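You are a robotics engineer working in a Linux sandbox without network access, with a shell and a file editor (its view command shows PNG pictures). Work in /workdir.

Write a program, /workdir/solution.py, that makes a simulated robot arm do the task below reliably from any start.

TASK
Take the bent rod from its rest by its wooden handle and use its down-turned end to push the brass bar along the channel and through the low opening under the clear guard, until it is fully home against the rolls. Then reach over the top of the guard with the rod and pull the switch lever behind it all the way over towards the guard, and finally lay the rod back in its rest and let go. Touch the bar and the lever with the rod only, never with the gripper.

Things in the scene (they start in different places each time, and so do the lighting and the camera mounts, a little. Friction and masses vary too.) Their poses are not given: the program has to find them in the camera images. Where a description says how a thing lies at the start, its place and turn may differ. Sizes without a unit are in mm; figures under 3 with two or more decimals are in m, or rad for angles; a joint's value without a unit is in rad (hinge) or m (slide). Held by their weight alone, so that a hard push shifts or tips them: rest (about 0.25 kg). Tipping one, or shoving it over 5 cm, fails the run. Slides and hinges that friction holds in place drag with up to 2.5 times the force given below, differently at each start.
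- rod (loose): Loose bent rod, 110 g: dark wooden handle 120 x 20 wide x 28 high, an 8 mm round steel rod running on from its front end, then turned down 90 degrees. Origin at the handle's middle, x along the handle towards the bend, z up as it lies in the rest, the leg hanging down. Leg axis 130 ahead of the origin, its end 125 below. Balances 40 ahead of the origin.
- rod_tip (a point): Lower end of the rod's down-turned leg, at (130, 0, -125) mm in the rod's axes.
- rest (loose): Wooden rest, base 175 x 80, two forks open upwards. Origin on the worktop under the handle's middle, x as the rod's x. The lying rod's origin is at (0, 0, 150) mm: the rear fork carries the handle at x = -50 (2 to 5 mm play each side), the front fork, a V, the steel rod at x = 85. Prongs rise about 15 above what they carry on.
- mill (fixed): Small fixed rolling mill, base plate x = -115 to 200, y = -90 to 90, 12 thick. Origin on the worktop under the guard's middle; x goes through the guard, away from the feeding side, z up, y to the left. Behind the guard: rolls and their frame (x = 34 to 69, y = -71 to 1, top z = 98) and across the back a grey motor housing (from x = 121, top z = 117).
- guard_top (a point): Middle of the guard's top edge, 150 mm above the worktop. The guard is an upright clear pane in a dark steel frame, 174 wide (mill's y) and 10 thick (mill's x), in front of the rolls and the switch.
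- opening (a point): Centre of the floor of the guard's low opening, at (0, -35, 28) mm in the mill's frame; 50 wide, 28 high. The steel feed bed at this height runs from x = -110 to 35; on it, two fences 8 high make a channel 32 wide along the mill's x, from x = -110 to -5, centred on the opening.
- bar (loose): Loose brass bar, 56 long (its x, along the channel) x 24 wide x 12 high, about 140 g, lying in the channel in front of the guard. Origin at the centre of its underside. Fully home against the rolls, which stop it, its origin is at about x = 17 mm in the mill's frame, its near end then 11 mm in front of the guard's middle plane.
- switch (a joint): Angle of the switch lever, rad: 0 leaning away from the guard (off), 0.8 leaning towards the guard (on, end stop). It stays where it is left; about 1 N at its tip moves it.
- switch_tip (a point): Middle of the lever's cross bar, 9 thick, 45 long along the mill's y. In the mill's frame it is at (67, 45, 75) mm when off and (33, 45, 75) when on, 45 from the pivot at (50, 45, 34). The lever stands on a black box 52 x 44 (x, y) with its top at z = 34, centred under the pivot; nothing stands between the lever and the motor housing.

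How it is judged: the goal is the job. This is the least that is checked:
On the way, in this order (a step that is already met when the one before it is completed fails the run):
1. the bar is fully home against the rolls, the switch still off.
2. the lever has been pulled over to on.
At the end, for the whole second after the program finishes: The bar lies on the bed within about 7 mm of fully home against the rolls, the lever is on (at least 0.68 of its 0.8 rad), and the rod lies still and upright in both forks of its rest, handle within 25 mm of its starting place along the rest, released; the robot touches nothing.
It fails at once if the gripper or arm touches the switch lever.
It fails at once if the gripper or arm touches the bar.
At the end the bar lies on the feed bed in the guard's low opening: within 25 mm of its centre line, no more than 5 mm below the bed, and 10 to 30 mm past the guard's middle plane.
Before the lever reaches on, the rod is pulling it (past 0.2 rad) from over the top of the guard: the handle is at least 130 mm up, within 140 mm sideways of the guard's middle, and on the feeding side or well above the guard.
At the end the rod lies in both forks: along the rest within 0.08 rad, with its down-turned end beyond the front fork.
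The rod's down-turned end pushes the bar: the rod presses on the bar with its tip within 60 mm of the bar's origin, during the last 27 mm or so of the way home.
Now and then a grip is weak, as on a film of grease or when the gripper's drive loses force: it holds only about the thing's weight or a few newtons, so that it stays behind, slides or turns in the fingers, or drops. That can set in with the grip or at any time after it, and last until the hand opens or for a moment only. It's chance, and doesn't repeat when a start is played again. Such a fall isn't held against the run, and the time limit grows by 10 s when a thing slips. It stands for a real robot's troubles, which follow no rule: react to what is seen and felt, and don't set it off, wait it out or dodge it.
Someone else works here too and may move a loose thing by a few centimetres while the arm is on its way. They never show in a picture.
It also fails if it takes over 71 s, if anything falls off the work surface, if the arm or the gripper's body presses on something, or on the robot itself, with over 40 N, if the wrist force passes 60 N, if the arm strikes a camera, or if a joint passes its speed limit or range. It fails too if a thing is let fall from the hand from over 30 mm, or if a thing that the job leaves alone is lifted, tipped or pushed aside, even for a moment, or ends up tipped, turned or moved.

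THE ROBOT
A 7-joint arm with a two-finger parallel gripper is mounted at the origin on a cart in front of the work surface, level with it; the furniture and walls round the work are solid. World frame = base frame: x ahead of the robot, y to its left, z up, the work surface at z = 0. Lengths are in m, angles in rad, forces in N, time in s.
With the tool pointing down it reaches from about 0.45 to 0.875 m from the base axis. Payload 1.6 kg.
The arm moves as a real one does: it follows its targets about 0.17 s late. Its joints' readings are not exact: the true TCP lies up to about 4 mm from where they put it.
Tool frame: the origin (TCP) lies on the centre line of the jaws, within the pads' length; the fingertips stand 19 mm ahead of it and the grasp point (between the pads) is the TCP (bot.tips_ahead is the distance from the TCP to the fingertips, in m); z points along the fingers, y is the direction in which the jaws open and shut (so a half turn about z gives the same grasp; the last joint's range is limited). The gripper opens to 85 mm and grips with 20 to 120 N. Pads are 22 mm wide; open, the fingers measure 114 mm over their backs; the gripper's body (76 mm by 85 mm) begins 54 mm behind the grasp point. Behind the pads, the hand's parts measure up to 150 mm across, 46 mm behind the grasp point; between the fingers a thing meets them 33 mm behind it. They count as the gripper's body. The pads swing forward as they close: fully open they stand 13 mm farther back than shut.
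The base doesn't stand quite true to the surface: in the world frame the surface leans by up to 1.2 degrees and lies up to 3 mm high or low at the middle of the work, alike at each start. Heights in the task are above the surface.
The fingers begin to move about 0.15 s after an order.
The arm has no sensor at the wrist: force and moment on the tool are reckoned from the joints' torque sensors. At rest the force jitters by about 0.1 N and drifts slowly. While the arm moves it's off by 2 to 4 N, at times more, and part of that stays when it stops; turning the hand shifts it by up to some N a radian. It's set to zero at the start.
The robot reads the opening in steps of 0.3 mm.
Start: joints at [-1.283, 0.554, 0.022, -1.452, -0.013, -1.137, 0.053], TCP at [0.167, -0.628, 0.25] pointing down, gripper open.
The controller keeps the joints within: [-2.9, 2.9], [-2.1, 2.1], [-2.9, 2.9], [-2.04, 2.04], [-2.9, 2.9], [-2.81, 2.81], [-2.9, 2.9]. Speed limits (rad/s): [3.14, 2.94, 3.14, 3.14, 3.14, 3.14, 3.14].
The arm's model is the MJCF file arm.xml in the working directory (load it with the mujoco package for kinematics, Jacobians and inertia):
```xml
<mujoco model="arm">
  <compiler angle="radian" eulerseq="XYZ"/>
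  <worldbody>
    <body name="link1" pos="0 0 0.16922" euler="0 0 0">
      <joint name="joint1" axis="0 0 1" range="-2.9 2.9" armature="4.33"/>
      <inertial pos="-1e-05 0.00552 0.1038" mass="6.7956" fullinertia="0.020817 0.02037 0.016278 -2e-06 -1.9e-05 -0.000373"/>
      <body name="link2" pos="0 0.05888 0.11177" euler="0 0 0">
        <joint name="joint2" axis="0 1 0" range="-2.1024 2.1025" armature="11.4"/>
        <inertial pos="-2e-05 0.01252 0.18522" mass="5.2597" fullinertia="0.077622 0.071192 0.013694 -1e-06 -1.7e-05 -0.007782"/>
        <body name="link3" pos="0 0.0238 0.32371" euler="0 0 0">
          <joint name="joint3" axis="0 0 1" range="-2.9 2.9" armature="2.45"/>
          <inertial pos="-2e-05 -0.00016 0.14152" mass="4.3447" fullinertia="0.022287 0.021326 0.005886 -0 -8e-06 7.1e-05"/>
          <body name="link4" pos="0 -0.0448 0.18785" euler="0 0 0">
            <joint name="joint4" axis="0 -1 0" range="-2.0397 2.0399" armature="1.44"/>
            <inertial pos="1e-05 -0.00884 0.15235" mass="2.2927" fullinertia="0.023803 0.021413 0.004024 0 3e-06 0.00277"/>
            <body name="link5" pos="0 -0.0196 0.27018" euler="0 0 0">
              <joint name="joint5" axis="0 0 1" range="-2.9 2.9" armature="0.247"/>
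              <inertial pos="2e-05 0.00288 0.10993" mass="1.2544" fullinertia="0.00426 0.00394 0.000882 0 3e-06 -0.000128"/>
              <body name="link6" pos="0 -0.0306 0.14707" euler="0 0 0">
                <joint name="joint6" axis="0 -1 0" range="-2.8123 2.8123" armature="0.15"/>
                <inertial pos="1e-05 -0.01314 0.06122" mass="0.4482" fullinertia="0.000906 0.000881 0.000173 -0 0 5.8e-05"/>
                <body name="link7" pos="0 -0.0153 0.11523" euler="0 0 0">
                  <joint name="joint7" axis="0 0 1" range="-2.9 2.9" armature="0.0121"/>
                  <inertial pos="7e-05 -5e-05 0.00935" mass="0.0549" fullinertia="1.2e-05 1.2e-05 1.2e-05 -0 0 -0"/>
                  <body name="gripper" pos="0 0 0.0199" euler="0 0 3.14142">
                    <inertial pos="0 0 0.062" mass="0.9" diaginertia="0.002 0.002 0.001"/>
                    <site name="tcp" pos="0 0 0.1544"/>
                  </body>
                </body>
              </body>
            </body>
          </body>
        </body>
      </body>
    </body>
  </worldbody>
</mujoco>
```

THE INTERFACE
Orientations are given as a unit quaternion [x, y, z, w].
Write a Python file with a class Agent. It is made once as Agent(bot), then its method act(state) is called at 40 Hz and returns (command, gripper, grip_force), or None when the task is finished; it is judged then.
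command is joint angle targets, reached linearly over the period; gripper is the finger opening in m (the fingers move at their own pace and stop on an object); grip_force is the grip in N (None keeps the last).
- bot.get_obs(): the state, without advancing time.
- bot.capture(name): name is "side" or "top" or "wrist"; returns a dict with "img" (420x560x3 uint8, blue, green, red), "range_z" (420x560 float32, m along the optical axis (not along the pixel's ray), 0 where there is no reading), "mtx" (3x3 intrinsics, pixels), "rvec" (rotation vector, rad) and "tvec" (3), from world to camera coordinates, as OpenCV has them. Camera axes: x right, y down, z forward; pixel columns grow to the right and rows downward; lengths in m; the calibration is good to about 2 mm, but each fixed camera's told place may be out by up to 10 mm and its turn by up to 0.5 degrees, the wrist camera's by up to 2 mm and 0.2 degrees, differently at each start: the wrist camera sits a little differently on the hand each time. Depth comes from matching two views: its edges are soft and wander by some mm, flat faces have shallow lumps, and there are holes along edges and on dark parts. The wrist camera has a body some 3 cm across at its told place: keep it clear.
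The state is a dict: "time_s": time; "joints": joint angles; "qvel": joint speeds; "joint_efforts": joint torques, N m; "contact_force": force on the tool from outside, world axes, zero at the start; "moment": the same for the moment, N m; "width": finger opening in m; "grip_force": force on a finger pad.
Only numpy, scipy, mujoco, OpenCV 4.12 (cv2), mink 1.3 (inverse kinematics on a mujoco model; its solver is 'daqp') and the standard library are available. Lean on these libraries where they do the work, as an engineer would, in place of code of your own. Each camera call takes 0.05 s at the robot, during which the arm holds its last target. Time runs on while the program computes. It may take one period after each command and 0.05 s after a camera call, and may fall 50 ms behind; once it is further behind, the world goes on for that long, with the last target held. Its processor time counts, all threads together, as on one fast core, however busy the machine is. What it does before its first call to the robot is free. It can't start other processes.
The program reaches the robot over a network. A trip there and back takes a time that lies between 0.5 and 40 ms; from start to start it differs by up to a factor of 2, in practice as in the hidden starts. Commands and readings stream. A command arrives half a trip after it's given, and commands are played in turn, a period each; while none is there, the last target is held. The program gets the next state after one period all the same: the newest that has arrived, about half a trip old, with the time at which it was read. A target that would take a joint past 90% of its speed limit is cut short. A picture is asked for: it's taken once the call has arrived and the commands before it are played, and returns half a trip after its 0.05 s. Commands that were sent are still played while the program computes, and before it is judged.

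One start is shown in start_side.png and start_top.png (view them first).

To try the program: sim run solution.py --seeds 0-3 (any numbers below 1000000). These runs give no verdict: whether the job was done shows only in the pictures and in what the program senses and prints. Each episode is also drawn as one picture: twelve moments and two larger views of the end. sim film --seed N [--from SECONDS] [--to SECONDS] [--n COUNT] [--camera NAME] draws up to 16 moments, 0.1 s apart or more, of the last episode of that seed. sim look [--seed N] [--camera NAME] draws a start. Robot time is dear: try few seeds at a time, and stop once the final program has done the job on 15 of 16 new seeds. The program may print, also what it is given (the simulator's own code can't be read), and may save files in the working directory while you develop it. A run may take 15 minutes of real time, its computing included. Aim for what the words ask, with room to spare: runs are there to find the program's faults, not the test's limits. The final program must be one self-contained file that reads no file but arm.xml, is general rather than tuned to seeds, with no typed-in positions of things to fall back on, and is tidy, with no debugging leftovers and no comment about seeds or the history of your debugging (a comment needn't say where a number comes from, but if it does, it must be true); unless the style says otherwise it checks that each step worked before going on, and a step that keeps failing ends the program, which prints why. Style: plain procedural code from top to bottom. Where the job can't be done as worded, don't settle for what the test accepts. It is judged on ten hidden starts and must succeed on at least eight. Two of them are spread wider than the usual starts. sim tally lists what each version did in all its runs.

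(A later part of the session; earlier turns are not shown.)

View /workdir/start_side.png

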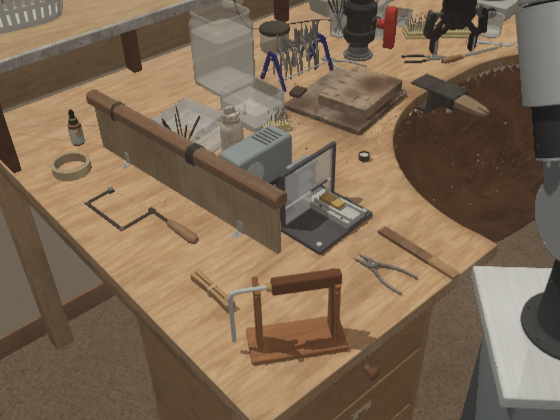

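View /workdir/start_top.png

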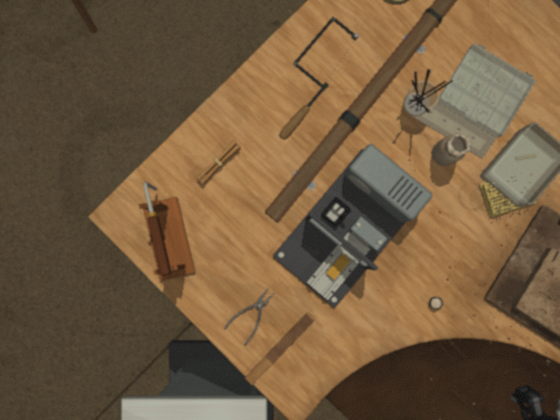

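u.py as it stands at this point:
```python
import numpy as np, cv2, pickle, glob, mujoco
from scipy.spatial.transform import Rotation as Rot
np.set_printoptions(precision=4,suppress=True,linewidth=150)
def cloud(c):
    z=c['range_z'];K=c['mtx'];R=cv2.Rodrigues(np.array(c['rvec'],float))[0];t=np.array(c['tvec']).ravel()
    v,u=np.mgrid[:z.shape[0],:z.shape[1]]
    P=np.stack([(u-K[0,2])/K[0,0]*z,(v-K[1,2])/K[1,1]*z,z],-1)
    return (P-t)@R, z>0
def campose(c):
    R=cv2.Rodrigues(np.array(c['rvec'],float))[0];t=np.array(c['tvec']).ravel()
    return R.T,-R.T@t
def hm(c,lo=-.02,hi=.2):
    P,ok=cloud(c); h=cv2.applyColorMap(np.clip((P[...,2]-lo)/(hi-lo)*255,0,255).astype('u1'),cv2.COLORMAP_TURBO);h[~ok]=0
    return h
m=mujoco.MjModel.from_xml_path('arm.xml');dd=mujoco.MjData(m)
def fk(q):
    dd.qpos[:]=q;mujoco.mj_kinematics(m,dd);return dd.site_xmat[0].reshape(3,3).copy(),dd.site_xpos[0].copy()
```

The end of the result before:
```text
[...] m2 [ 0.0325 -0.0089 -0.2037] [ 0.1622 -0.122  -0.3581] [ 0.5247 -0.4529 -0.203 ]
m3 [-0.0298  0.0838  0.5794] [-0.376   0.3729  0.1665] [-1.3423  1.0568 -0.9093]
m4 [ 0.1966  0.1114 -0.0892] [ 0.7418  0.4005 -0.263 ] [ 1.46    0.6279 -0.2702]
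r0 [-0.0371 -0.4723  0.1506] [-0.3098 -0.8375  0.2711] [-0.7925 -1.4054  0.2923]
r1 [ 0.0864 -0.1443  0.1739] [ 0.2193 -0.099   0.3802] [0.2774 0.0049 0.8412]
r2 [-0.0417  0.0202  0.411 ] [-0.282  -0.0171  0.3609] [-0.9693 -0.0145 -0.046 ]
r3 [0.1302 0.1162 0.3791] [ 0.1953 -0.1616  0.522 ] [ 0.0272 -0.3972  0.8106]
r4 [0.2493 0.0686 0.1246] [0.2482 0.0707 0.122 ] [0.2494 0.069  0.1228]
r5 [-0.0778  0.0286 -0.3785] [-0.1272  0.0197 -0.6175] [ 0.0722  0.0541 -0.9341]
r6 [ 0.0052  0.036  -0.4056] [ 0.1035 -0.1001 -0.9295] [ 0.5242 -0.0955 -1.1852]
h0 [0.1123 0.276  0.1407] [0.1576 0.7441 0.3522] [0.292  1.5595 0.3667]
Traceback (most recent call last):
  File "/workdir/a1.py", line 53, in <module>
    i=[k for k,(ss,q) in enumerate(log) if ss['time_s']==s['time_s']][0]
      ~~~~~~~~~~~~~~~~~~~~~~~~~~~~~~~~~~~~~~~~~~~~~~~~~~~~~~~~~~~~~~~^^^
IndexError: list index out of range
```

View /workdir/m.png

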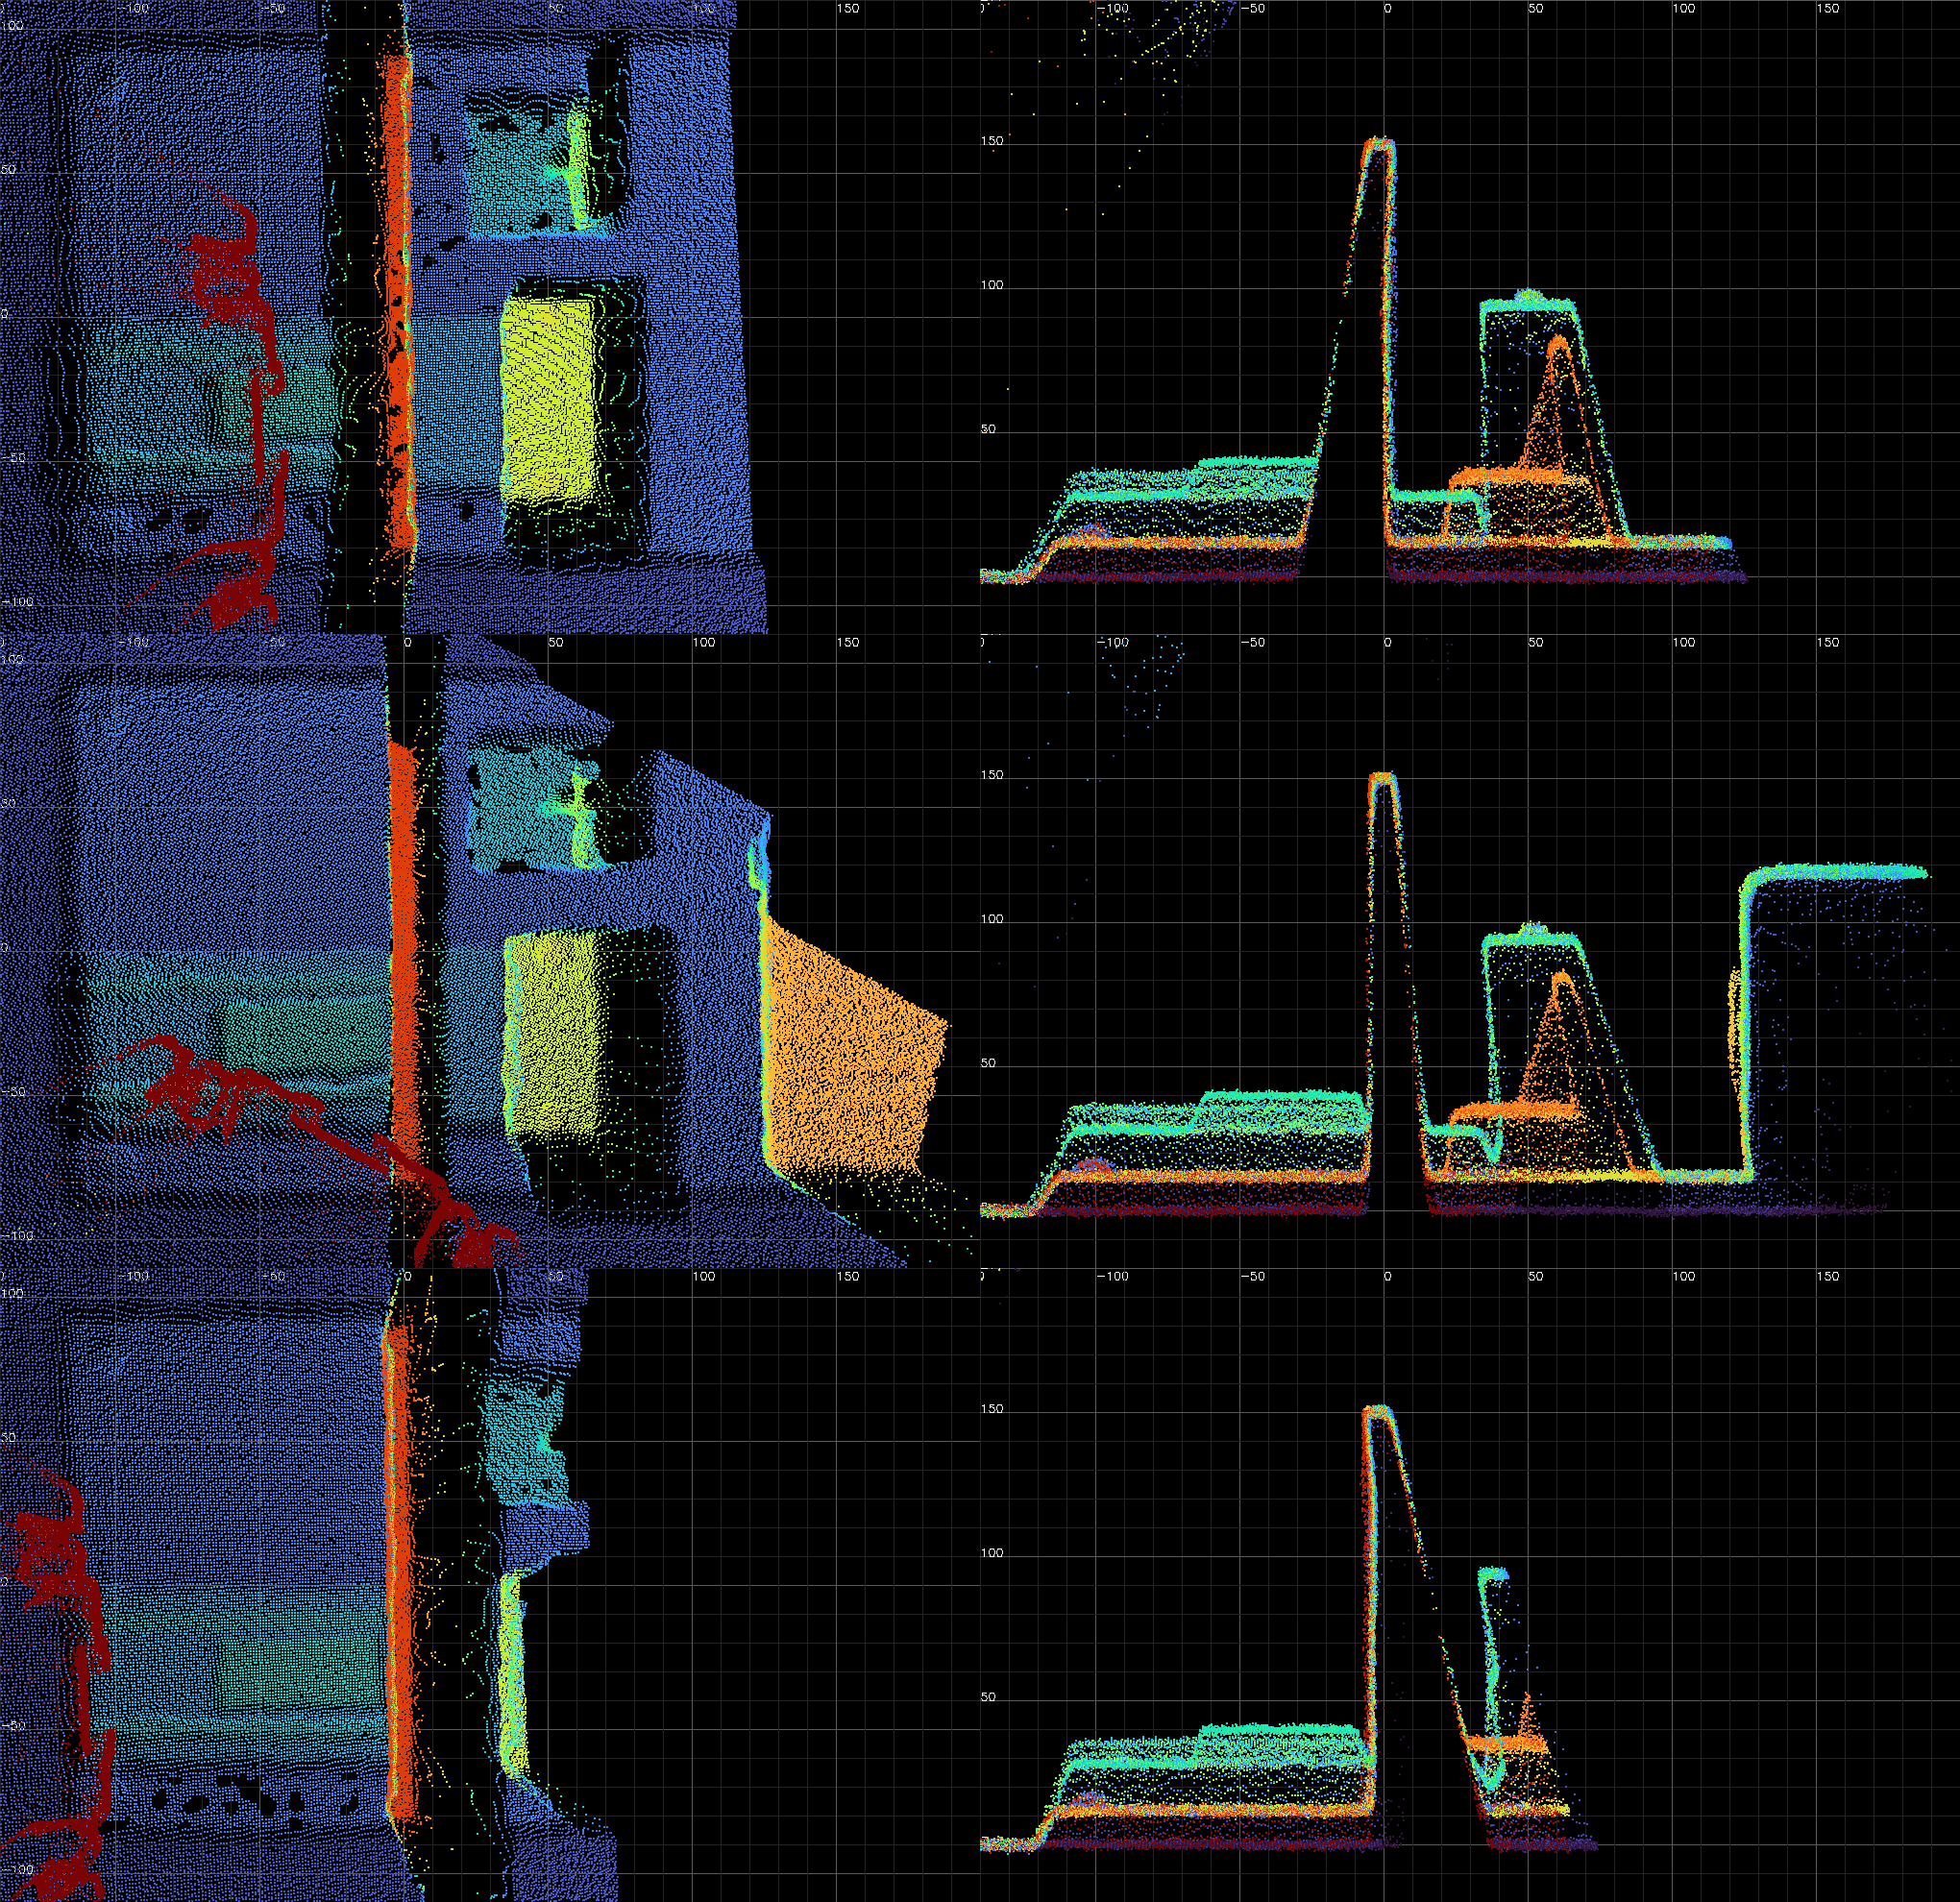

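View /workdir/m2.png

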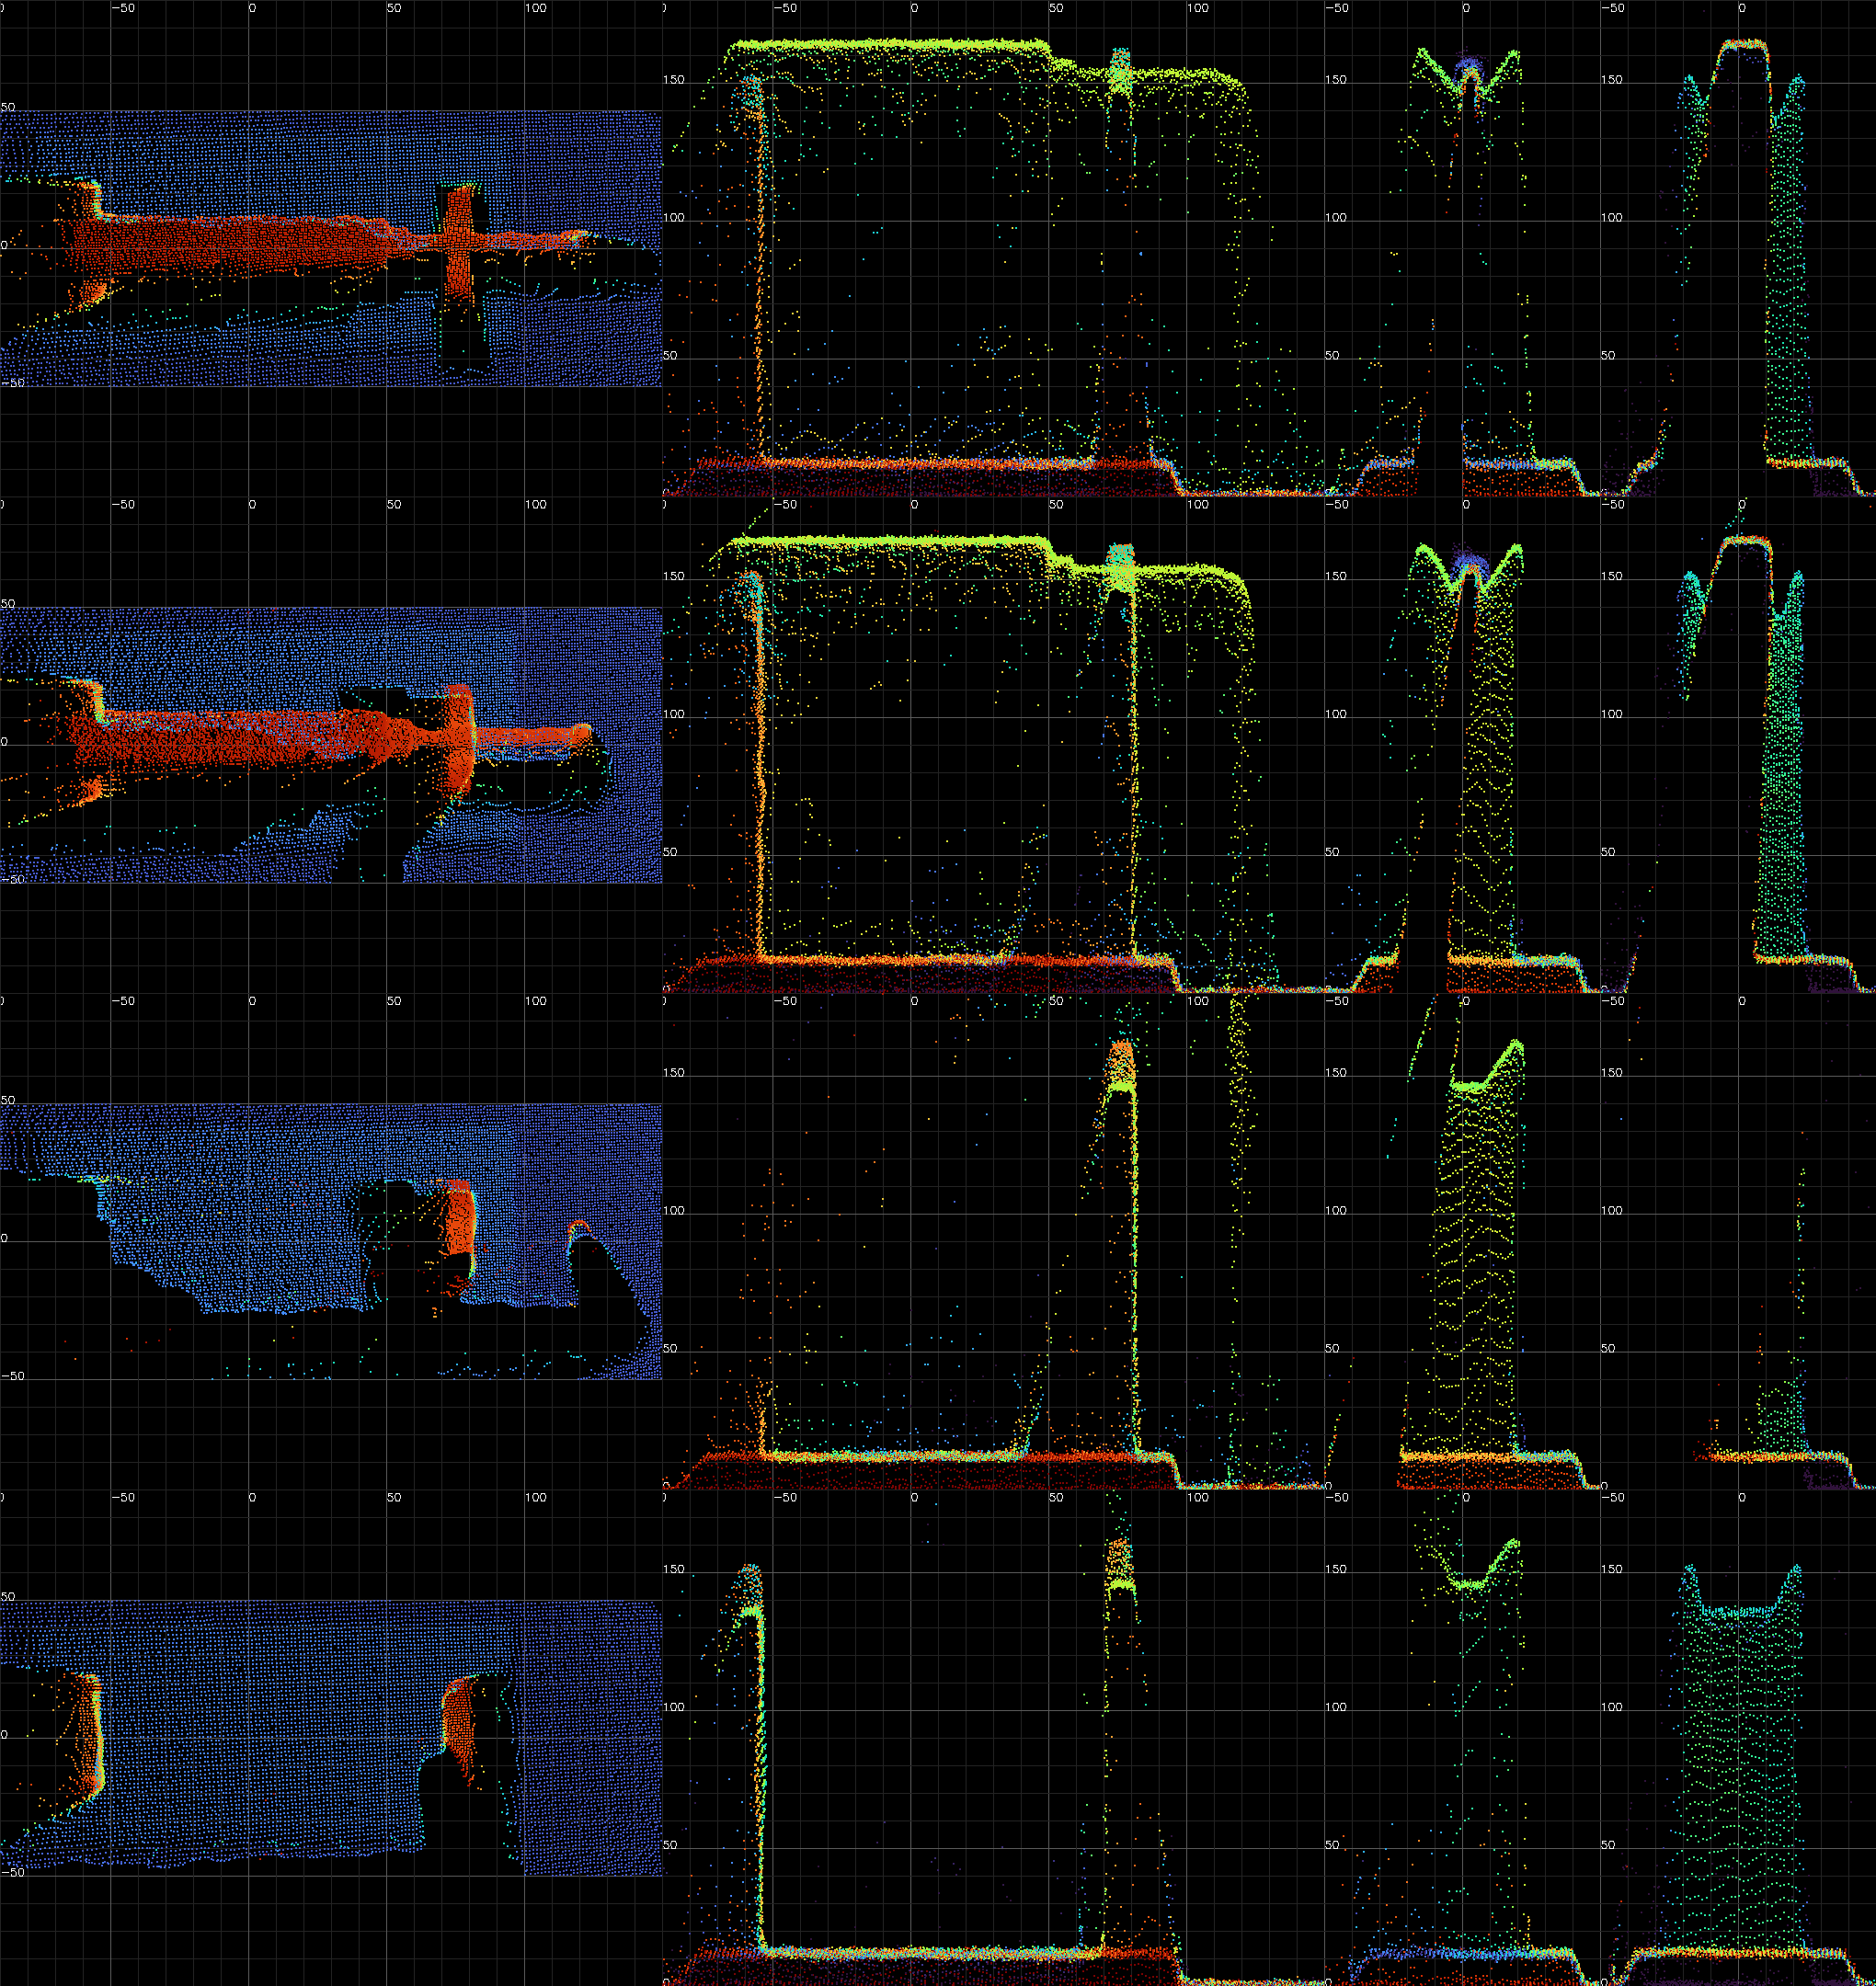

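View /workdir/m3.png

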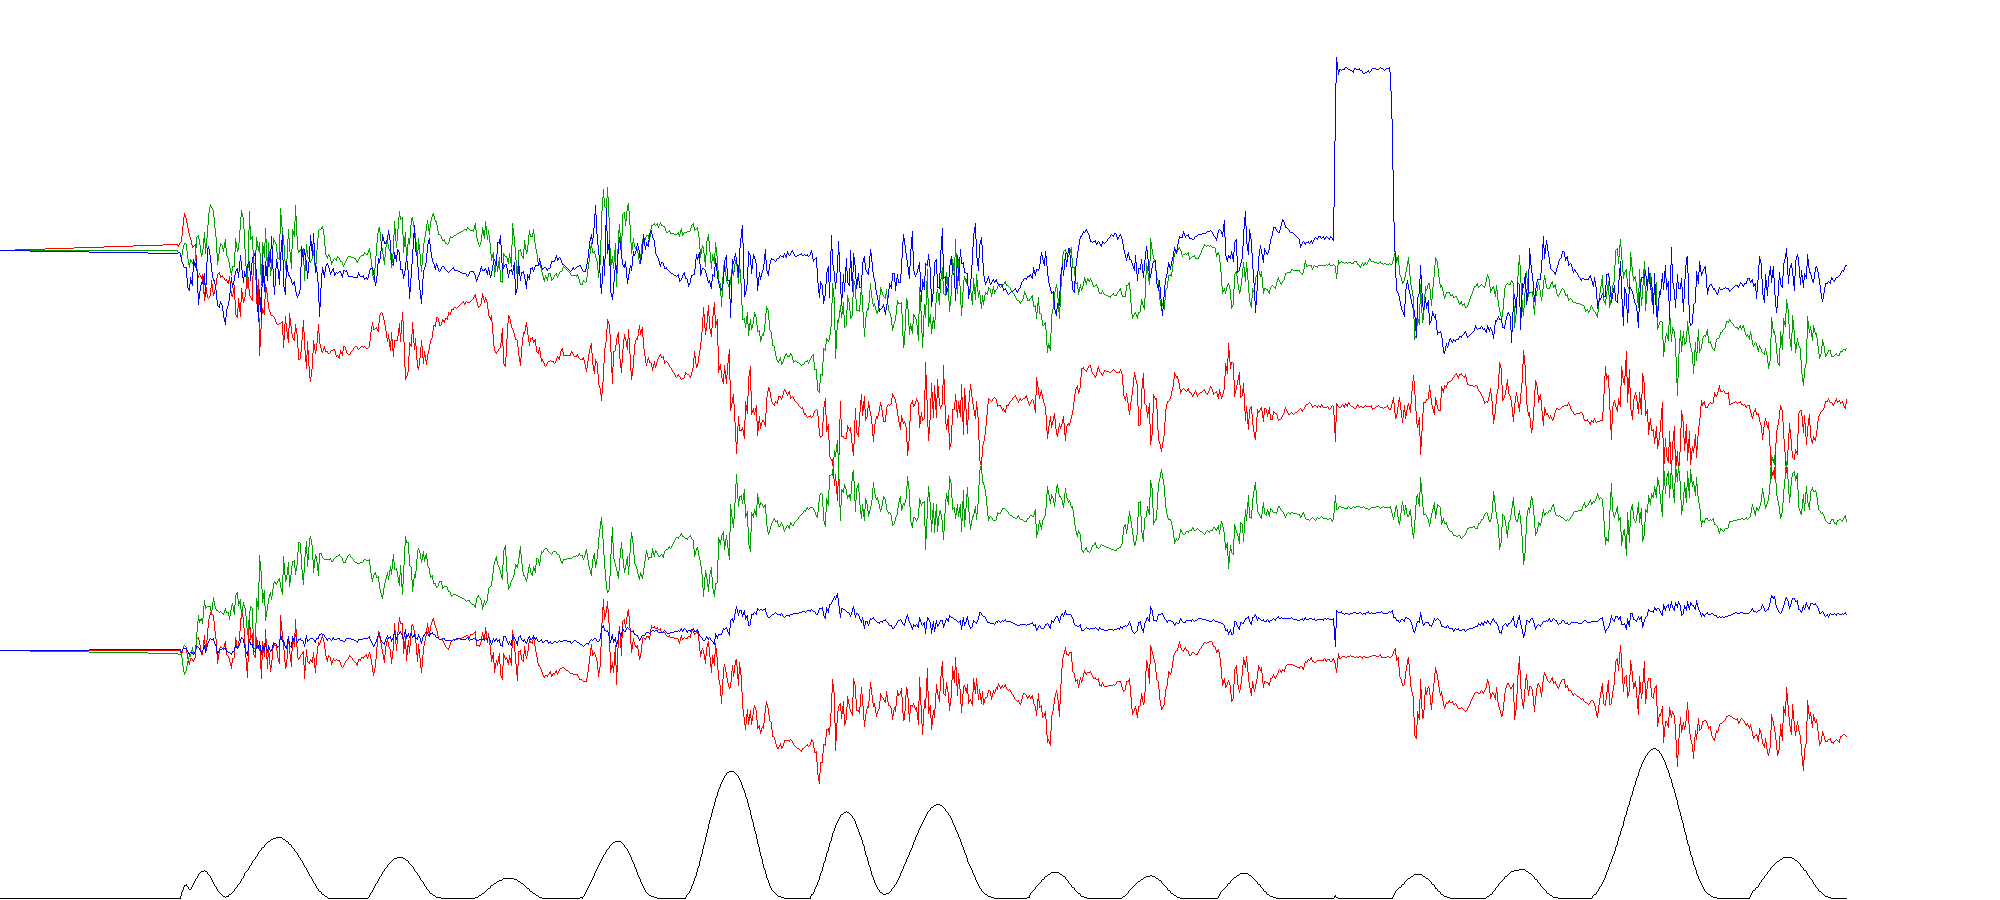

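```bash
cd /workdir; cat > a2.py <<'E'
from u import *
caps,log=pickle.load(open('d/e1149.pkl','rb'))
t=np.array([s['time_s'] for s,q in log]);F=np.array([s['contact_force'] for s,q in log]);M=np.array([s['moment'] for s,q in log])
E=np.array([s['joint_efforts'] for s,q in log]);G=[]
for s,q in log:
    dd.qpos[:]=s['joints'];dd.qvel[:]=0;mujoco.mj_forward(m,dd);G.append(dd.qfrc_bias.copy())
E=E-G
k=t<21
print(np.polyfit(F[k,0],M[k,1],1),np.polyfit(F[k,1],M[k,0],1))
h=.1743
Mt=M-np.cross([0,0,-h],F)
print(Mt[k].std(0),E[k].std(0))
im=np.full((1000,2000,3),255,'u1')
V=np.array([np.abs(s['qvel']).max() for s,q in log])
for j,cc in enumerate([(0,0,255),(0,160,0),(255,0,0)]):
    cv2.polylines(im,[np.c_[t*60,250-Mt[:,j]*500].astype('i4')],False,cc);cv2.polylines(im,[np.c_[t*60,650-E[:,4+j]*200].astype('i4')],False,cc)
cv2.polylines(im,[np.c_[t*60,999-V*100].astype('i4')],False,(0,0,0))
cv2.imwrite('m3.png',im)
print([(round(s['time_s'],2),round(s['width'],4),round(s['grip_force'],1)) for s,q in log if 21.4<s['time_s']<22.6])
E
python a2.py
```

View /workdir/m3.png

```text
[-0.1649  0.0599] [ 0.175 -0.017]
[0.0422 0.0461 0.1164] [4.9438 6.3983 1.9337 2.4791 0.8888 0.8519 0.1664]
[(21.43, 0.0849, 0.0), (21.45, 0.0849, 0.0), (21.48, 0.0849, 0.0), (21.5, 0.0849, 0.0), (21.52, 0.0849, 0.0), (21.55, 0.0849, 0.0), (21.65, 0.0849, 0.0), (21.68, 0.0849, 0.0), (21.7, 0.0849, 0.0), (21.73, 0.0849, 0.0), (21.75, 0.0849, 0.0), (21.77, 0.0849, 0.0), (21.8, 0.0849, 0.0), (21.82, 0.0827, 0.0), (21.85, 0.0795, 0.0), (21.88, 0.0761, 0.0), (21.9, 0.0726, 0.0), (21.93, 0.0692, 0.0), (21.95, 0.0658, 0.0), (21.98, 0.0623, 0.0), (22.0, 0.0586, 0.0), (22.02, 0.0549, 0.0), (22.05, 0.0512, 0.0), (22.07, 0.0472, 0.0), (22.1, 0.0435, 0.0), (22.12, 0.0395, 0.0), (22.15, 0.0358, 0.0), (22.18, 0.0317, 0.0), (22.2, 0.0277, 0.0), (22.23, 0.0237, 0.0), (22.25, 0.0197, 28.8), (22.27, 0.0189, 77.1), (22.3, 0.0189, 77.2), (22.32, 0.0189, 77.2), (22.35, 0.0189, 77.2), (22.38, 0.0189, 77.2), (22.4, 0.0189,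 77.2), (22.43, 0.0189, 77.2), (22.45, 0.0189, 77.2), (22.48, 0.0189, 77.2), (22.5, 0.0189, 77.2), (22.52, 0.0189, 77.2), (22.55, 0.0189, 77.2), (22.57, 0.0189, 77.2)]
```

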